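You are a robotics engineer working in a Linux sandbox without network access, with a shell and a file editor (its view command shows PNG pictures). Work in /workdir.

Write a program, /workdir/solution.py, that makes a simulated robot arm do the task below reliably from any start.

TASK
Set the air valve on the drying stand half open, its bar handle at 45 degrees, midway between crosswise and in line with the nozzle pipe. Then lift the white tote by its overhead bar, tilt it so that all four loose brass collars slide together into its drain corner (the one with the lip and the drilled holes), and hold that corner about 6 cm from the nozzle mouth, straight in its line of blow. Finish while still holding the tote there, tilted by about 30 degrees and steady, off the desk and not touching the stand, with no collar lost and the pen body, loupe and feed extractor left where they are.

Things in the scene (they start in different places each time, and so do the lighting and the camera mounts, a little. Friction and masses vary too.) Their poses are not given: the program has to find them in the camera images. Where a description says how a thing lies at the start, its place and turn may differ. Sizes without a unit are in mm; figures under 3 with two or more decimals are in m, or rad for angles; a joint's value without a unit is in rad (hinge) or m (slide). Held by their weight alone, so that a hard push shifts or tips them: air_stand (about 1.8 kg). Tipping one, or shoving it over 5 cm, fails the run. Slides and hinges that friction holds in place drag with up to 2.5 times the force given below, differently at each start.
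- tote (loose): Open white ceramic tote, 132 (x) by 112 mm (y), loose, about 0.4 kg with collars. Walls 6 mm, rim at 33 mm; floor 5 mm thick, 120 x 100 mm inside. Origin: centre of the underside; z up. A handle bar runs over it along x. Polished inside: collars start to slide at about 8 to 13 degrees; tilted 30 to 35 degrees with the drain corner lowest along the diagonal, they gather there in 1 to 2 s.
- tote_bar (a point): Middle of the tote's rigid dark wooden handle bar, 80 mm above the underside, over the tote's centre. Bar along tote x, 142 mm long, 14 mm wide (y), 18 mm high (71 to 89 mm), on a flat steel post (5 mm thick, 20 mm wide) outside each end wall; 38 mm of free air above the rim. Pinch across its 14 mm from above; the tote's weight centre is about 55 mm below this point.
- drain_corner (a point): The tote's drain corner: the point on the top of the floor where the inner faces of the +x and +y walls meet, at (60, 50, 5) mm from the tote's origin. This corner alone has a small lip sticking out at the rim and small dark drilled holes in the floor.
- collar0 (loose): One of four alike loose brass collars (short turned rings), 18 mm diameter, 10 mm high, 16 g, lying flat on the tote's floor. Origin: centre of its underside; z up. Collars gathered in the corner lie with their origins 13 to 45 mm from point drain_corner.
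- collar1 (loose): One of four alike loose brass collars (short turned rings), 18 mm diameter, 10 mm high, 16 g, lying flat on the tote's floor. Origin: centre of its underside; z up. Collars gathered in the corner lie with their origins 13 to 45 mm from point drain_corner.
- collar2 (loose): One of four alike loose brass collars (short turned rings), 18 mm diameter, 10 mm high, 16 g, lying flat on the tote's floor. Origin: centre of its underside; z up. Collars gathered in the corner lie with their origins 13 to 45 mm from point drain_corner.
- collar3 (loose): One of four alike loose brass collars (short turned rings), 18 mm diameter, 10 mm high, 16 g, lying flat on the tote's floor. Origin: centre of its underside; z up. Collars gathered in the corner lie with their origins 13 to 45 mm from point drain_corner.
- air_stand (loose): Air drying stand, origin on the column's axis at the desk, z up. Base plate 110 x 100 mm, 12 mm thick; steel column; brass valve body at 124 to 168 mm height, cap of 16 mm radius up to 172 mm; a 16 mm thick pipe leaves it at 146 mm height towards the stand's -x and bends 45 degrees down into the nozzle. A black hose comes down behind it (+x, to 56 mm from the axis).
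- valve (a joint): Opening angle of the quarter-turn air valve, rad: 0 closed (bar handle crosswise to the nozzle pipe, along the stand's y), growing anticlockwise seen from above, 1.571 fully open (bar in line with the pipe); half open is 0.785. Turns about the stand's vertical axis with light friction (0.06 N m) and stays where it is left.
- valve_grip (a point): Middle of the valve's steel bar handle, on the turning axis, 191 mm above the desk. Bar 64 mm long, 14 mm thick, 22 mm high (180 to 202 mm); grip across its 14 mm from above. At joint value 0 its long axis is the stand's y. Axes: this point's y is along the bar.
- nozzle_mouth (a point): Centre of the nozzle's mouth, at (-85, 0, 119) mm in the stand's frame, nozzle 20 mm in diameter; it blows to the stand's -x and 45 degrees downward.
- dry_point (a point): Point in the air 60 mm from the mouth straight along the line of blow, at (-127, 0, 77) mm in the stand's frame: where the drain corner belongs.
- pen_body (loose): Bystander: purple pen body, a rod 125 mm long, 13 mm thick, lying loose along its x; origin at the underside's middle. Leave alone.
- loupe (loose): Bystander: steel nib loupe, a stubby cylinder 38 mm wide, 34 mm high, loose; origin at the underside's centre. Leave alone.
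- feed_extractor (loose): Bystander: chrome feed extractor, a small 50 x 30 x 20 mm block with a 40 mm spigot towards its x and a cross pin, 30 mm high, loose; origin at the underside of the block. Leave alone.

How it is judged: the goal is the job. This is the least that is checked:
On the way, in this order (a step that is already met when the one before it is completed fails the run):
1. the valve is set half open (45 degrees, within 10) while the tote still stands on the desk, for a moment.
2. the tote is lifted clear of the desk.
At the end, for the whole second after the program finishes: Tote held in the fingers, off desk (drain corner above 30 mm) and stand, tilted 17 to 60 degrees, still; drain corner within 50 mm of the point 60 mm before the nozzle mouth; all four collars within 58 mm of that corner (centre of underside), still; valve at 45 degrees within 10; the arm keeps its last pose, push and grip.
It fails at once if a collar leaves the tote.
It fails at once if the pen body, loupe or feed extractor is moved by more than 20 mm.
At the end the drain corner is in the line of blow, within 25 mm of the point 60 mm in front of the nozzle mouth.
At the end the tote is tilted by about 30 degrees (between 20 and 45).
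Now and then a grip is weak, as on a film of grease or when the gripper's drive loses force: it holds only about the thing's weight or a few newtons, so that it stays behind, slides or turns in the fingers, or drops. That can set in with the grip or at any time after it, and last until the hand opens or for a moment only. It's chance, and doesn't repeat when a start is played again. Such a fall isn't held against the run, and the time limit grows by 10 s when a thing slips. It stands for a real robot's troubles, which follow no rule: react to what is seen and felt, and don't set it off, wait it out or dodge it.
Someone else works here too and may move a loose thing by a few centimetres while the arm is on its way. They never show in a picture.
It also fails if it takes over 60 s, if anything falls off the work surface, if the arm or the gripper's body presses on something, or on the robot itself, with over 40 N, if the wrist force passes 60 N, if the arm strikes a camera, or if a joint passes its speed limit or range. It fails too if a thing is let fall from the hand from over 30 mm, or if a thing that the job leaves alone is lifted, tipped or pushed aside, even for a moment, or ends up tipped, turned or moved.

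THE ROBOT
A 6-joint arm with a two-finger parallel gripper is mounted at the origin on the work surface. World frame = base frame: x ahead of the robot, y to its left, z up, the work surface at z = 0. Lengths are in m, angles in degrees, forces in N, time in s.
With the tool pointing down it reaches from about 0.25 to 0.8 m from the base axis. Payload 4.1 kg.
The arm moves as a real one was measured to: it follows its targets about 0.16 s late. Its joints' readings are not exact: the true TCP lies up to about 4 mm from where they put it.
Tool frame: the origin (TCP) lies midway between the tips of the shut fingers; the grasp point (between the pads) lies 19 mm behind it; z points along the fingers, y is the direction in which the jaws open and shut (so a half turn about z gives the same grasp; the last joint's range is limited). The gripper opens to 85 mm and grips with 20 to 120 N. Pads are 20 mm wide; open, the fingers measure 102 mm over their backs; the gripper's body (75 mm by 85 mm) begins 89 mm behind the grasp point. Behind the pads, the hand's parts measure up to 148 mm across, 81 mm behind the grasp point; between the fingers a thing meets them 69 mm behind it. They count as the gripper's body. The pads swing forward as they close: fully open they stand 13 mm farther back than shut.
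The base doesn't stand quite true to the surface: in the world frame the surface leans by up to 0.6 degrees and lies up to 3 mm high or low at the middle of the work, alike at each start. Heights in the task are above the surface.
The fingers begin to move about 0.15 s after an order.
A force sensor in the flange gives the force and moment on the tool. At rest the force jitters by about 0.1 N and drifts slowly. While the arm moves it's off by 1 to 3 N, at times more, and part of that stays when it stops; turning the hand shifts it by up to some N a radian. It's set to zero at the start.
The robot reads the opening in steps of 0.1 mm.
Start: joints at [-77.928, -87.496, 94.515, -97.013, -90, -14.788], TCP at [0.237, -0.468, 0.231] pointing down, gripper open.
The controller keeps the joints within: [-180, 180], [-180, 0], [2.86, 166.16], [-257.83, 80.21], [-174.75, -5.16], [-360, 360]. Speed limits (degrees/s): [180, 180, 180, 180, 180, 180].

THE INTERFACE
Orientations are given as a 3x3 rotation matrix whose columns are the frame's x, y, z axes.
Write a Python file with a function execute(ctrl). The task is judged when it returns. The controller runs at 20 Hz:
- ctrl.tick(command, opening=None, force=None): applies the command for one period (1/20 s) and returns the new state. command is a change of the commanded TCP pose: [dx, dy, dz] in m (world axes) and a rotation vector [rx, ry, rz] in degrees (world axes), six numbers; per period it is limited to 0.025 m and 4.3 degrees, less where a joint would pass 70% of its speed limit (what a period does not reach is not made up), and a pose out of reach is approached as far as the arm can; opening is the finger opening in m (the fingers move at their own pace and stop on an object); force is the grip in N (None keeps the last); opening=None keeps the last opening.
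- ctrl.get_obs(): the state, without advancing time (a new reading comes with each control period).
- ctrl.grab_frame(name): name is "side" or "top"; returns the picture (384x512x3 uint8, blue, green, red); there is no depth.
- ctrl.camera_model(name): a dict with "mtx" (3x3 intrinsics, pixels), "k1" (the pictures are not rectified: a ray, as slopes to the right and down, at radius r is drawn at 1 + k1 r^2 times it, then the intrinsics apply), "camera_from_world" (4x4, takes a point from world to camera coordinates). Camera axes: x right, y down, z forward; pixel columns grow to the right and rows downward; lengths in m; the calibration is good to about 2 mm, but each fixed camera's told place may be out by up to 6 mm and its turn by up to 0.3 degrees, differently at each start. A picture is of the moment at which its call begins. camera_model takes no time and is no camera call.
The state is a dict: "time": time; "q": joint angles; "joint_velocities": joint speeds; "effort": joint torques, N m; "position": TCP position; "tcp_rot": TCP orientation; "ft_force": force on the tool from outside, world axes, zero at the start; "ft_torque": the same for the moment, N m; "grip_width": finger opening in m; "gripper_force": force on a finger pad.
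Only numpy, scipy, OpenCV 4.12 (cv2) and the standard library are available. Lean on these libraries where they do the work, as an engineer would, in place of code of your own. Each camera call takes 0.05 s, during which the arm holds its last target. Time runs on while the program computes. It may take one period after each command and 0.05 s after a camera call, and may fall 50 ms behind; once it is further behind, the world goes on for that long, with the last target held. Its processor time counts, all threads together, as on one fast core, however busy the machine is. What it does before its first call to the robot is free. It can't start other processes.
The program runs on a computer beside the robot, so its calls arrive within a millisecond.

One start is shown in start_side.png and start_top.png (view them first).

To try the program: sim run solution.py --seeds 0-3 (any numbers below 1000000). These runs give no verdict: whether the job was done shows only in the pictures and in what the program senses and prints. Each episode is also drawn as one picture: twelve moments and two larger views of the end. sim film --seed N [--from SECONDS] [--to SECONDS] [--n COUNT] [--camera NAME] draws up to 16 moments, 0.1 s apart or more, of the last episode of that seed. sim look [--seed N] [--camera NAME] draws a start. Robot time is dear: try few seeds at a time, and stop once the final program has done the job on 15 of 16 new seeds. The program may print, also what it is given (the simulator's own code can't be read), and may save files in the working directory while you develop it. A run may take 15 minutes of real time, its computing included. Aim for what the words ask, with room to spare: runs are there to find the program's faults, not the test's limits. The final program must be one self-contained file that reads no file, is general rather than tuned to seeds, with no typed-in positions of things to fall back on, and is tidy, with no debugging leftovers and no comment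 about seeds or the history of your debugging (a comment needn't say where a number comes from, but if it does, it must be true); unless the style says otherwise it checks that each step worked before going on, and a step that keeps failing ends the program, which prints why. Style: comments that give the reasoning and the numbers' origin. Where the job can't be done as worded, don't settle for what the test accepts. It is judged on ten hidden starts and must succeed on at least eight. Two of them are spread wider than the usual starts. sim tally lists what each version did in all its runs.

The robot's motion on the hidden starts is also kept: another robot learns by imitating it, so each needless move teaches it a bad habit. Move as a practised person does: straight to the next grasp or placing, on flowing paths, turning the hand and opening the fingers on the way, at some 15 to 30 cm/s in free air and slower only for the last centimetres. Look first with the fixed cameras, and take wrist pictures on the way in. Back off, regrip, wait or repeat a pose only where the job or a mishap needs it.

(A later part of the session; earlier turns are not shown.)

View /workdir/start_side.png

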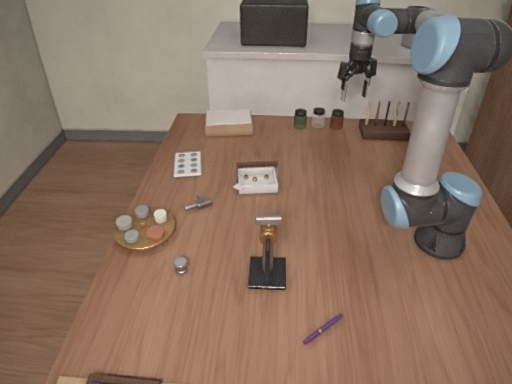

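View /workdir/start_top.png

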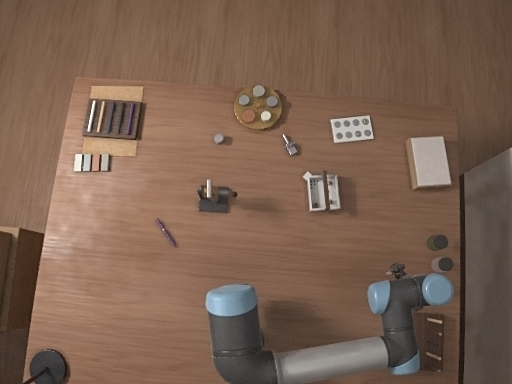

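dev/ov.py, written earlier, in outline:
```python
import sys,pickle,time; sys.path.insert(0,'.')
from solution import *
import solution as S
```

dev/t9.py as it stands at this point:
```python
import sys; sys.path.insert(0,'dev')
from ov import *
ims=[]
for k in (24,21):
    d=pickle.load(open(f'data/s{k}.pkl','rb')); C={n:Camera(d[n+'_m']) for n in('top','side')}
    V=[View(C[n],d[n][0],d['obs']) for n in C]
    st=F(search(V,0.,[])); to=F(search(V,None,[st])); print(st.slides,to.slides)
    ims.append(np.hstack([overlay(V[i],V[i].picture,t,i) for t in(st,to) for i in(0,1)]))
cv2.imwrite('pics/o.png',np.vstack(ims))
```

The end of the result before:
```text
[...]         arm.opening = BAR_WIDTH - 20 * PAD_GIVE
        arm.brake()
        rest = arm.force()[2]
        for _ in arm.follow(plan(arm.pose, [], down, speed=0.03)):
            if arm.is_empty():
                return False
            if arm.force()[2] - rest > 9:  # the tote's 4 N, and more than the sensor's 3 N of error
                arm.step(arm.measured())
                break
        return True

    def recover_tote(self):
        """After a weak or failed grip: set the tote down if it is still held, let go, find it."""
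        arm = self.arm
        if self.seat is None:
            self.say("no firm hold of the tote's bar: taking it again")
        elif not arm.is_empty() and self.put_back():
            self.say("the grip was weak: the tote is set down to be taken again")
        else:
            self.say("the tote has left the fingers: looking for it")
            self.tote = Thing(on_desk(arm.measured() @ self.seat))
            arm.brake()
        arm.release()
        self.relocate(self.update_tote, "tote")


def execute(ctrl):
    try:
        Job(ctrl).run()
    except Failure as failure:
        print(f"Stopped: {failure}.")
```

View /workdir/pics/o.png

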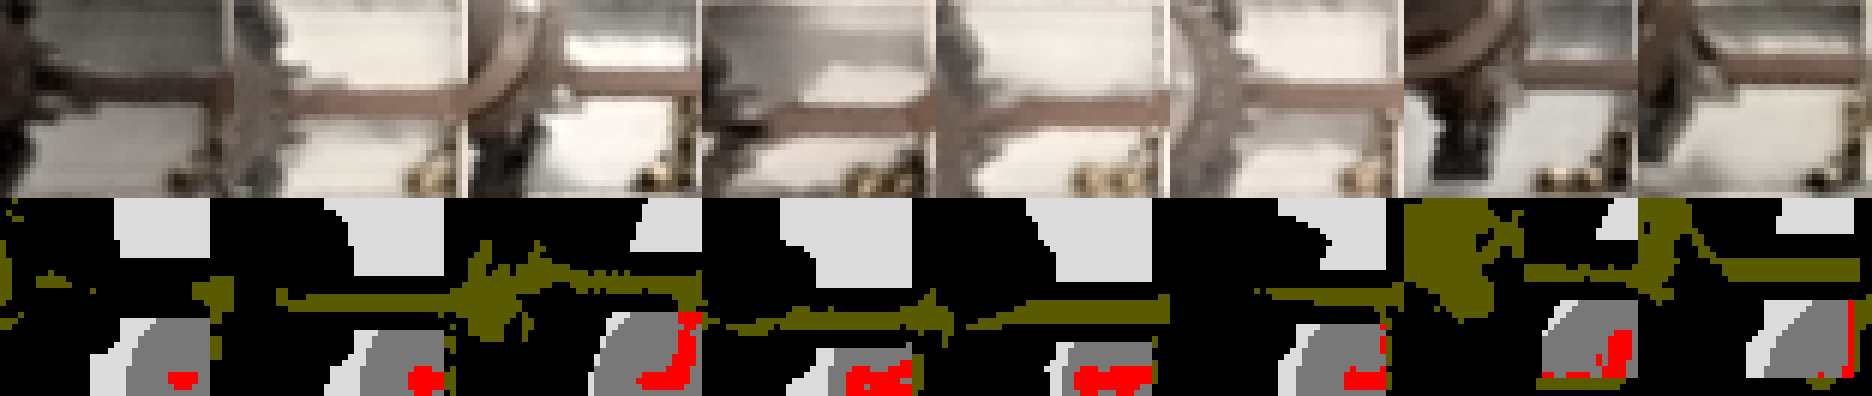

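```bash
cd /workdir; cat > dev/t14.py <<'E'
import sys; sys.path.insert(0,'dev')
from ov import *
R=[]
for k in range(0,50,2):
    d=pickle.load(open(f'data/s{k}.pkl','rb')); C={n:Camera(d[n+'_m']) for n in('top','side')}
    V=[View(C[n],d[n][0],d['obs']) for n in C]
    R.append([F(track(v,Thing(frame((.3,y,0),turn(a*Z)),val),[])).match for v in (V,V[1:]) for val,a,y in((None,0,.1),(.2,1.7,.3))])
print(np.mean(R,0).tolist(),np.max(R,0).tolist())
E
python3 dev/t14.py; sed -n '1,/^class Chore/p' solution.py; awk 'length>115{print FILENAME": "FNR": "length}' solution.py
```

```text
[0.026065636597209032, 0.09585872072517049, 0.02883507241540983, 0.05415409962460605] [0.041422327038442376, 0.13568602253277987, 0.09096285646456961, 0.10855400805173118]
"""Set the air valve half open, then hold the tilted tote's drain corner in the nozzle's blow.

The stand and the tote are found by fitting edge models to the two fixed cameras' pictures, and
are watched while the arm moves. Vision runs as generators that yield between slices of work, so
that the arm keeps moving. Lengths are in m and angles in rad, unless marked MM or DEG.
"""
import cv2
import numpy as np
from scipy.interpolate import BSpline
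from scipy.ndimage import binary_dilation, binary_opening, maximum_filter
from scipy.spatial.distance import cdist
from scipy.spatial.transform import Rotation

cv2.setNumThreads(1)  # the processor time of all threads counts, so more would gain nothing

MM, DEG = 1e-3, np.pi / 180
X, Y, Z = np.eye(3)
PERIOD = 0.05

# From the task's description, in each thing's own frame.
TOTE_BAR = np.array([0, 0, 80]) * MM
DRAIN_CORNER = np.array([60, 50, 5]) * MM
DRY_POINT = np.array([-127, 0, 77]) * MM
BAR_WIDTH = 14 * MM  # of the tote's bar and of the valve's handle alike
HALF_OPEN = 45 * DEG
TILT = 32 * DEG  # about 30, and inside the 30 to 35 at which the collars gather

# Fingertip heights. At the valve: 11 mm over the cap, which leaves 19 mm of handle between the
# pads. At the tote: the grasp point, 19 mm behind the tips, on the middle of the bar.
VALVE_TIP_HEIGHT = 183 * MM
TOTE_TIP_HEIGHT = 61 * MM
HANDLE_TOP, BAR_TOP = 202 * MM, 89 * MM

SPEED, CARRY_SPEED, ACCELERATION, TURN_SPEED = 0.26, 0.2, 0.7, 60 * DEG
WIDE_OPENING = 80 * MM   # 33 mm of play on each side of a bar, in case it is moved late
READY_OPENING = 34 * MM  # 10 mm a side: about what cameras and joints may be out together
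PAD_GIVE = 0.047 * MM    # measured: the opening reads this much less per newton of grip
VALVE_GRIP = 40  # N: the stiffest valve, 0.15 N m, needs 7.5 N across the 20 mm pads
TOTE_GRIP = 90   # N: pad friction alone holds the tilted tote against swinging back
GOOD_MATCH = 0.27  # true poses score 0.35 to 0.6, bare desk about 0.15
NO_STEP = 0.25     # the odds that an edge of the model shows no colour step in a picture
MOVED = 8 * MM     # one camera alone can differ from the two together by up to 7 mm
ATTEMPTS = 4
CALL_OFF = "call off"


class Failure(Exception):
    """A step that keeps failing."""


# ------------------------------------------------------------------ geometry

def turn(rotvec):
    return cv2.Rodrigues(np.asarray(rotvec, float))[0]


def turn_between(a, b):
    """The rotation vector, in world axes, from pose a to pose b."""
    return Rotation.from_matrix(b[:3, :3] @ a[:3, :3].T).as_rotvec()


def frame(pos=(0, 0, 0), rot=np.eye(3)):
    pose = np.eye(4)
    pose[:3, :3], pose[:3, 3] = rot, pos
    return pose


def apply(pose, points):
    return points @ pose[:3, :3].T + pose[:3, 3]


def yaw_of(pose):
    return np.arctan2(pose[1, 0], pose[0, 0])


def half_turn_wrap(angle):
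    """The angle brought to within a quarter turn of zero: a bar looks the same half a turn on."""
    return (angle + np.pi / 2) % np.pi - np.pi / 2


def on_desk(pose, extra_yaw=0.0):
    return frame(pose[:3, 3] * (1, 1, 0), turn((yaw_of(pose) + extra_yaw) * Z))


def differs(a, b, distance, angle):
    return np.linalg.norm(a[:3, 3] - b[:3, 3]) > distance or np.linalg.norm(turn_between(a, b)) > angle


def unit(v):
    return v / np.maximum(np.linalg.norm(v, axis=-1, keepdims=True), 1e-9)


def grid(reach, step):
    ticks = step * np.arange(-round(reach / step), round(reach / step) + 1)
    return np.array([(x, y, 0) for x in ticks for y in ticks])


# -------------------------------------------------------------------- models

def box(centre, size, rot=np.eye(3)):
    """A box, given in mm, as the pose that takes the cube from -1 to 1 onto it."""
    return frame(np.array(centre) * MM, rot * np.array(size) * MM / 2)


def rod_box(a, b, radius):
    """The box round a rod from a to b, given in mm."""
    a, b = np.array(a, float), np.array(b, float)
    along = unit(b - a)
    side = unit(np.cross(along, Y if abs(along[1]) < 0.9 else X))
    rot = np.column_stack([along, side, np.cross(along, side)])
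    return box((a + b) / 2, (np.linalg.norm(b - a), 2 * radius, 2 * radius), rot)


def box_edges(solid, top_only=False):
    corners = np.array([(x, y, z) for x in (-1, 1) for y in (-1, 1) for z in (-1, 1)], float)
    return [(apply(solid, a) / MM, apply(solid, b) / MM, 0)
            for i, a in enumerate(corners) for b in corners[:i]
            if np.sum(a != b) == 1 and (not top_only or a[2] == b[2] == 1)]


class Shape:
    """Straight edges (end, end, radius; mm) cut into short pieces, and the boxes that hide them.
    An edge with a radius is a round rod, which shows an outline on each side of its axis."""
    PIECE = 14  # mm: 4 to 5 pixels, enough to average out the grain of the wood

    def __init__(self, edges, solids):
        rows = []
        for a, b, radius in edges:
            a, b = np.array(a, float), np.array(b, float)
            count = max(1, round(np.linalg.norm(b - a) / self.PIECE))
            rows += [(*(a + (b - a) * (i + 0.5) / count), *((b - a) / count), r)
                     for i in range(count) for r in {radius, -radius}]
        rows = np.array(rows) * MM
        self.mid, self.span, self.radius = rows[:, :3], rows[:, 3:6], rows[:, 6:]
        self.solids = np.array(solids)


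def tote_shape():
    """Sizes from the description; the lip's is read off the pictures."""
    bar = box((0, 0, 80), (142, 14, 18))
    lip = box((69, 59, 31.5), (26, 26, 3), turn(45 * DEG * Z))
    posts = [box((s * 68.5, 0, 50), (5, 20, 42)) for s in (-1, 1)]
    walls = [box((s * 63, 0, 16.5), (6, 112, 33)) for s in (-1, 1)]
    walls += [box((0, s * 53, 16.5), (132, 6, 33)) for s in (-1, 1)]
    edges = box_edges(box((0, 0, 16.5), (132, 112, 33))) + box_edges(bar)
    edges += box_edges(box((0, 0, 16.5), (120, 100, 33)), True) + box_edges(lip, True)
    edges += [((x, y, 4), (x, y, 71), 0) for x in (-71, 71) for y in (-10, 10)]
    return Shape(edges, [bar, lip, box((0, 0, 2.5), (132, 112, 5))] + posts + walls)


def stand_shape():
    """Plate; column, valve body, pipe, nozzle and hose. What the description leaves open (the
    plate's 4 mm offset, the column's and hose's radii) was fitted to the pictures."""
    plate = box((4, 0, 6), (110, 100, 12))
    rods = [((0, 0, 12), (0, 0, 124), 14), ((-22, 0, 146), (22, 0, 146), 22),
            ((-24, 0, 146), (-58, 0, 146), 8), ((-66, 0, 138), (-85, 0, 119), 10),
            ((50, 0, 12), (50, 0, 125), 5), ((26, 0, 146), (50, 0, 128), 5)]
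    return Shape(box_edges(plate) + rods, [plate] + [rod_box(a, b, 0.7 * r) for a, b, r in rods])


def handle_shape():
    bar = box((0, 0, 191), (12, 64, 22))  # its shiny edges make the 14 mm look like 12
    return Shape(box_edges(bar), [bar])


TOTE, STAND, HANDLE = tote_shape(), stand_shape(), handle_shape()


class Thing:
    """The tote (valve is None) or the stand with its handle, at an estimated pose."""

    def __init__(self, pose, valve=None):
        self.pose, self.valve = pose, valve
        self.match = 0.0    # how well the pictures bear the pose out, 0 to 0.8
        self.slides = None  # per view, the pixels by which it shows the thing off that pose

    def parts(self):
        if self.valve is None:
            return [(TOTE, self.pose)]
        return [(STAND, self.pose), (HANDLE, self.pose @ frame(rot=turn(self.valve * Z)))]

    def solids(self):
        return np.concatenate([pose @ shape.solids for shape, pose in self.parts()])


def arm_solids(state):
    """Rough boxes round the arm and hand, to know what they hide. The link lengths are a UR5e's."""
    q = np.array(state["q"]) * DEG
    out, side = turn(q[0] * Z)[:, :2].T
    shoulder = 162 * Z
    elbow = shoulder + 425 * (np.cos(q[1]) * out - np.sin(q[1]) * Z)
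    wrist = elbow + 392 * (np.cos(q[1] + q[2]) * out - np.sin(q[1] + q[2]) * Z)
    tool = frame(state["position"], state["tcp_rot"])
    flange_back, palm = apply(tool, np.array([-0.36 * Z, -0.1 * Z])) / MM
    links = [(0 * Z, 220 * Z, 75), (shoulder + 138 * side, elbow + 138 * side, 65),
             (elbow - 60 * side, elbow + 200 * side, 62), (elbow, wrist, 48),
             (wrist - 50 * side, wrist + 180 * side, 48), (wrist + 133 * side, flange_back, 48),
             (flange_back, palm, 43)]
    gap = state["grip_width"] / MM
    hand = [box((0, 0, -90), (38, 132 + gap / 5, 70))]
    hand += [box((0, s * (gap / 2 + 10), -28), (24, 22, 58)) for s in (-1, 1)]
    return np.array([rod_box(*link) for link in links] + [tool @ part for part in hand])


# -------------------------------------------------------------------- vision

class Camera:
    def __init__(self, model):
        self.mtx, self.k1 = np.array(model["mtx"]), model["k1"]
        self.from_world = np.array(model["camera_from_world"])
        self.eye = np.linalg.inv(self.from_world)[:3, 3]
        self.shift = np.zeros(2)  # pixels: the error of the told pose, as far as it is known

    def project(self, points):
        p = apply(self.from_world, points)
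        ray = p[..., :2] / p[..., 2:]
        ray = ray * (1 + self.k1 * (ray[..., :1] ** 2 + ray[..., 1:] ** 2))
        return ray * np.diag(self.mtx)[:2] + self.mtx[:2, 2] + self.shift

    def jacobian(self, points):
        """Pixels per metre, indexed by point, world axis and image axis."""
        return (self.project(points[:, None] + MM * np.eye(3)) - self.project(points)[:, None]) / MM

    def hidden(self, points, solids):
        """Which points lie behind a box: a slab test of the ray from 1.5 mm off each point."""
        inverse = np.linalg.inv(solids)
        rot = inverse[:, :3, :3]
        toward = unit(self.eye - points)
        start = rot @ (points + 1.5 * MM * toward).T + inverse[:, :3, 3:]
        step = rot @ toward.T + 1e-9
        a, b = (-0.98 - start) / step, (0.98 - start) / step
        enter, leave = np.minimum(a, b).max(1), np.maximum(a, b).min(1)
        return (leave > np.maximum(enter, 0)).any(0)


def sample(image, pixels):
    return cv2.remap(image, pixels.astype(np.float32), None, cv2.INTER_LINEAR,
                     borderMode=cv2.BORDER_REPLICATE)


def doubled(normal):
    """An image direction as (cos 2a, sin 2a), which is the same for both senses."""
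    return np.stack([normal[..., 0] ** 2 - normal[..., 1] ** 2, 2 * normal.prod(-1)], -1)


class View:
    """One picture, with the arm as it stood when the picture was taken."""
    LOG = np.log(np.arange(256, dtype=np.float32) + 20)  # the 20 keeps the noise of black down
    # Lightness, red against blue, green against both. On logarithms the lighting drops out of
    # all differences; colour counts extra, since grain and shadows change mostly the lightness.
    MIX = np.array([[0.2, 0.5, 0.3], [-1.5, 0, 1.5], [-0.75, 1.5, -0.75]])

    def __init__(self, camera, picture, state):
        self.camera, self.arm = camera, arm_solids(state)
        self.tool = frame(state["position"], state["tcp_rot"])
        self.picture = picture
        self.colour = cv2.transform(cv2.LUT(picture, self.LOG), self.MIX)
        gx = cv2.Sobel(self.colour, -1, 1, 0, scale=1 / 8)
        gy = cv2.Sobel(self.colour, -1, 0, 1, scale=1 / 8)
        xx, yy, xy = (cv2.transform(g, np.ones((1, 3))) for g in (gx * gx, gy * gy, gx * gy))
        norm = xx + yy + 0.06 ** 2
        # Blurred, doubled edge directions: a matching edge scores, while clutter cancels.
        self.directions = cv2.GaussianBlur(cv2.merge([(xx - yy) / norm, 2 * xy / norm]), (0, 0), 1.2)

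    def edges(self, thing, others):
        """The thing's edge pieces in view: place, pixel, image span, image normal, part number."""
        rows = []
        for number, (shape, pose) in enumerate(thing.parts()):
            mid, span = apply(pose, shape.mid), shape.span @ pose[:3, :3].T
            mid = mid + shape.radius * unit(np.cross(span, mid - self.camera.eye))
            rows.append(np.column_stack([mid, span, np.full(len(mid), number)]))
        rows = np.vstack(rows)
        solids = np.concatenate([thing.solids(), self.arm] + [other.solids() for other in others])
        rows = rows[~self.camera.hidden(rows[:, :3], solids)]
        pixel = self.camera.project(rows[:, :3])
        span = self.camera.project(rows[:, :3] + rows[:, 3:6]) - pixel
        keep = (np.linalg.norm(span, axis=1) > 1.5) & (pixel > 4).all(1) & (pixel < (507, 379)).all(1)
        normal = unit(span[keep])[:, ::-1] * (1, -1)
        return rows[keep, :3], pixel[keep], span[keep], normal, rows[keep, 6]


def coarse_fit(views, guesses, shifts, others):
    """Slide each guess's edges over the pictures; returns the best guess at its best shift."""
    best_score, best = -np.inf, None
    for number, guess in enumerate(guesses):
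        total, count = np.zeros(len(shifts)), 40  # the 40 keeps a few lucky pieces from winning
        for view in views:
            place, pixel, _, normal, _ = view.edges(guess, others)
            if len(place):
                found = sample(view.directions, pixel[:, None] + shifts @ view.camera.jacobian(place))
                total += (found @ doubled(normal)[:, :, None].astype(np.float32)).sum(0)[:, 0]
                count += len(place)
        if total.max() / count > best_score:
            best_score = total.max() / count
            best = Thing(frame(shifts[total.argmax()]) @ guess.pose, guess.valve)
        if number % 5 == 4:
            yield
    return best


def edge_peaks(view, pixel, span, normal):
    """Colour steps within 4 pixels across each edge piece: their offsets and strengths (0 to 1)."""
    offsets = np.arange(-5, 5.1, 0.5)
    across = pixel[:, None] + offsets[:, None] * normal[:, None]
    profile = sum(sample(view.colour, across + t * span[:, None]) for t in (-0.33, 0, 0.33)) / 3
    step = np.linalg.norm(profile[:, 2:] - profile[:, :-2], axis=2)
    before, here, after = step[:, :-2], step[:, 1:-1], step[:, 2:]
    peak = (here > before) & (here >= after)
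    parabola = 0.25 * (after - before) / np.maximum(2 * here - before - after, 1e-6)
    return offsets[2:-2] + peak * parabola, peak * here ** 2 / (here ** 2 + 0.12 ** 2)


SLIDES = grid(3.5, 0.5)[:, :2]  # pixels: as far as cameras and joints may disagree


def slide_scores(normal, offsets, strengths):
    """For each of SLIDES, the log odds that the edge pieces, slid so, lie on colour steps."""
    ticks = np.arange(-5, 5.1, 0.25)
    near = np.exp(-0.5 * ((offsets[:, None] - ticks[:, None]) / 0.65) ** 2)
    table = np.log(2 * (NO_STEP + (strengths[:, None] * near).sum(2)))
    index = np.rint((SLIDES @ normal.T - ticks[0]) / 0.25).astype(int)
    return table[np.arange(len(normal)), index].sum(1)


def fine_fit(views, thing, slides, others):
    """Least squares on sub-pixel edges. Each piece weighs the colour steps near it, within a
    narrowing window. Each view may slide a little, as the cameras' told poses disagree."""
    # Prior spreads: shift (3) and turn (3) of a thing that stands on the desk, valve, slides.
    spread = np.array([0.03, 0.03, 0.5 * MM, 0.2 * DEG, 0.2 * DEG, 0.3, 0.05] + [0.4, 0.4] * len(views))
    state, fit = np.concatenate([np.zeros(7), np.ravel(slides)]), thing
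    for stage, widths in enumerate(((1.2, 1.1, 1.0), (0.9, 0.8, 0.8, 0.7), (0.7, 0.6, 0.6))):
        blocks, change = [], np.zeros(len(state))
        for k, view in enumerate(views):
            place, pixel, span, normal, part = view.edges(fit, others)
            if len(place) < 20:
                continue
            slide = slice(7 + 2 * k, 9 + 2 * k)
            pull = (view.camera.jacobian(place) @ normal[:, :, None])[:, :, 0] @ fit.pose[:3, :3]
            torque = np.cross(apply(np.linalg.inv(fit.pose), place), pull)
            rows = np.zeros((len(place), len(state)))
            rows[:, :7], rows[:, slide] = np.column_stack([pull, torque, torque[:, 2] * part]), normal
            peaks = edge_peaks(view, pixel + state[slide], span, normal)
            if stage == 0:
                change[slide] = SLIDES[slide_scores(normal, *peaks).argmax()]
            blocks.append((rows, *peaks))
        if not blocks:
            fit.match = 0.0
            break
        rows, offsets, strengths = (np.vstack(b) for b in zip(*blocks))
        for width in widths:
            odds = strengths * np.exp(-0.5 * ((offsets - (rows @ change)[:, None]) / width) ** 2)
            weights = odds / (odds.sum(1, keepdims=True) + NO_STEP) / width ** 2
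            change = np.linalg.solve(rows.T * weights.sum(1) @ rows + np.diag(spread ** -2.0),
                                     rows.T @ (weights * offsets).sum(1) - state / spread ** 2)
        state += change
        valve = None if thing.valve is None else thing.valve + state[6]
        fit = Thing(thing.pose @ frame(state[:3], turn(state[3:6])), valve)
        fit.match = odds.max(1).sum() / max(len(odds), 60)  # a glimpse of a corner is not enough
    fit.slides = state[7:].reshape(-1, 2)
    return fit


def scan_valve(views, stand):
    """The handle's angle at which its long top edges lie best along edges in the pictures."""
    angles = np.arange(-4, 95, 2) * DEG
    points = np.array([(x, y, 202) for x in (-6, 6) for y in range(-28, 29, 7)]) * MM
    rots = stand.pose[:3, :3] @ Rotation.from_rotvec(np.outer(angles, Z)).as_matrix()
    place = points @ rots.transpose(0, 2, 1) + stand.pose[:3, 3]
    score = np.zeros(len(angles))
    for view, slide in zip(views, stand.slides):
        if view.camera.hidden(place[::8].reshape(-1, 3), view.arm).mean() < 0.3:
            pixel = view.camera.project(place)
            along = unit(view.camera.project(place + MM * rots[:, None, :, 1]) - pixel)
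            score -= (sample(view.directions, pixel + slide) * doubled(along)).sum((1, 2))
    return angles[score.argmax()] if score.any() else stand.valve


def fit_standing(views, guesses, reach, others):
    """The pose on the desk that fits best, starting from the guesses shifted by up to reach."""
    thing = yield from coarse_fit(views, guesses, grid(reach, 7 * MM), others)
    slides = np.zeros((len(views), 2))
    if len(views) > 1:  # each camera's 6 mm and 0.3 degrees can add up to 25 mm between the two
        for slide, view in zip(slides, views):
            alone = yield from coarse_fit([view], [thing], grid(0.025, 3.5 * MM), others)
            slide[:] = view.camera.project(alone.pose[:3, 3]) - view.camera.project(thing.pose[:3, 3])
    thing = fine_fit(views, thing, slides, others)
    if thing.valve is not None:
        yield
        thing = fine_fit(views, Thing(on_desk(thing.pose), scan_valve(views, thing)), thing.slides, others)
    return thing


def track(views, thing, others, yaw_range=24):
    """Find a thing again that stands within 6 cm of where it was."""
    guesses = [Thing(on_desk(thing.pose, a * DEG), thing.valve) for a in range(-yaw_range, yaw_range + 1, 12)]
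    return (yield from fit_standing(views, guesses, 0.06, others))


def likely_places(view, white):
    """The places in reach where the desk has a white, or else a black, patch some 10 cm across."""
    cell = 5 * MM
    plane = np.stack(np.meshgrid(np.arange(0.1, 0.85, cell), np.arange(-0.65, 0.65, cell), 0.02), -1)[:, :, 0]
    colour = sample(view.colour, view.camera.project(plane))
    desk = np.median(colour[::3, ::3].reshape(-1, 3), axis=0)
    grey = np.clip(1.6 - 2 * colour[..., 1] / desk[1], 0, 1)
    lighter = colour[..., 0] - desk[0]
    evidence = grey * np.clip(0.3 + 3 * (lighter if white else -lighter), 0, 1)
    density = cv2.GaussianBlur(evidence, (0, 0), 0.035 / cell)
    radius = np.linalg.norm(plane[..., :2], axis=2)
    peaks = (density == maximum_filter(density, 15)) & (density > 0.1) & (radius > 0.25) & (radius < 0.85)
    places = plane[peaks][np.argsort(-density[peaks])] * (1, 1, 0)
    return places[~view.camera.hidden(places, view.arm)][:4]


def is_reversed(view, thing):
    """Both outlines fit nearly as well half a turn round: the tote's white lip and the stand's
    black nozzle tip tell, against the same spot on the opposite side."""
    if thing.valve is None:
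        marks, sign = np.array([(72, 62, 33), (76, 60, 33), (70, 66, 33)]) * MM, 1
    else:
        marks, sign = np.array([(-85, 0, 121), (-82, 0, 124), (-79, 0, 127)]) * MM, -1
    pixel = view.camera.project(apply(thing.pose, np.array([marks, marks * (-1, -1, 1)])))
    colour = sample(view.colour, pixel + thing.slides[0]).mean(1)
    here, opposite = sign * colour[:, 0] - colour[:, 1]
    return here < opposite


def search(views, valve, others):
    """Find the tote (valve is None) or the stand anywhere in reach; the top view comes first."""
    best = Thing(np.eye(4), valve)
    for place in likely_places(views[0], valve is None):
        guesses = [Thing(frame(place, turn(a * DEG * Z)), valve) for a in range(0, 180, 12)]
        thing = yield from fit_standing(views, guesses, 0.04, others)
        yield
        pose = on_desk(thing.pose, np.pi * is_reversed(views[0], thing))
        thing = yield from fit_standing(views, [Thing(pose, thing.valve)], 0.007, others)
        best = max(best, thing, key=lambda t: t.match)
        if best.match > GOOD_MATCH + 0.1:
            break
    return best


# What flat pads allow: none; a swing about the jaws' axis; a slide along the bar. Each comes with
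# the log odds against it. The tote's weight swings it back towards level (negative), hardly forward.
SLIPS = ([(np.eye(4), 0)]
         + [(frame(TOTE_BAR, turn(a * DEG * Y)) @ frame(-TOTE_BAR), 0 if a < 0 else 6) for a in (-24, -13, 16)]
         + [(frame(d * MM * X), 3) for d in (-30, -16, 16, 30)])


def slip_scores(view, seat, last_slide, stand):
    """How well each of SLIPS explains the held tote, and its slide in the picture if it has not
    slipped. The hand hides too much for a free fit. The slide changes little between looks."""
    scores, slide = np.zeros(len(SLIPS)), last_slide
    for number, (slip, _) in enumerate(SLIPS):
        _, pixel, span, normal, _ = view.edges(Thing(view.tool @ seat @ slip), [stand])
        if len(pixel) < 15:
            return np.zeros(len(SLIPS)), last_slide  # out of this camera's sight
        table = slide_scores(normal, *edge_peaks(view, pixel, span, normal))
        table -= 0.6 * ((SLIDES - last_slide) ** 2).sum(1)
        scores[number] = table.max()
        if number == 0:
            slide = SLIDES[table.argmax()]
    return scores, slide


def is_still(earlier, view, pose):
    """Whether nothing in and round the tote has changed between two pictures. The limit is three
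    times the noise of a dark picture, and about what 1 mm of motion does at the tote's outline."""
    x, y, w, h = cv2.boundingRect(view.camera.project(apply(pose, TOTE.mid)).astype(np.float32))
    before, now = (v.picture[max(y, 0):y + h, max(x, 0):x + w].mean(2) for v in (earlier, view))
    return np.abs(cv2.blur(now - before, (3, 3))).max() < 0.14 * np.percentile(now, 95)


def stray_collars(view, tote, slide, stand):
    """Points of brass, in the tote's frame, that lie farther out than gathered collars can:
    those reach 45 + 9 mm from the drain corner. Brass is far redder than the white floor."""
    floor = np.stack(np.meshgrid(np.arange(-57, 58, 3), np.arange(-48, 49, 3), 12), -1)[:, :, 0] * MM
    place = apply(tote.pose, floor)
    solids = np.concatenate([tote.solids(), stand.solids(), view.arm])
    hidden = view.camera.hidden(place.reshape(-1, 3), solids).reshape(floor.shape[:2])
    visible = ~binary_dilation(hidden, iterations=2)
    if not visible.any():
        return np.empty((0, 3))
    red = sample(view.colour, view.camera.project(place) + slide)[..., 1]
    far = np.linalg.norm(floor - DRAIN_CORNER, axis=2) > 57 * MM
    return floor[binary_opening(visible & far & (red > np.median(red[visible]) + 0.25), np.ones((2, 2)))]


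class Chore:
solution.py: 814: 117
```

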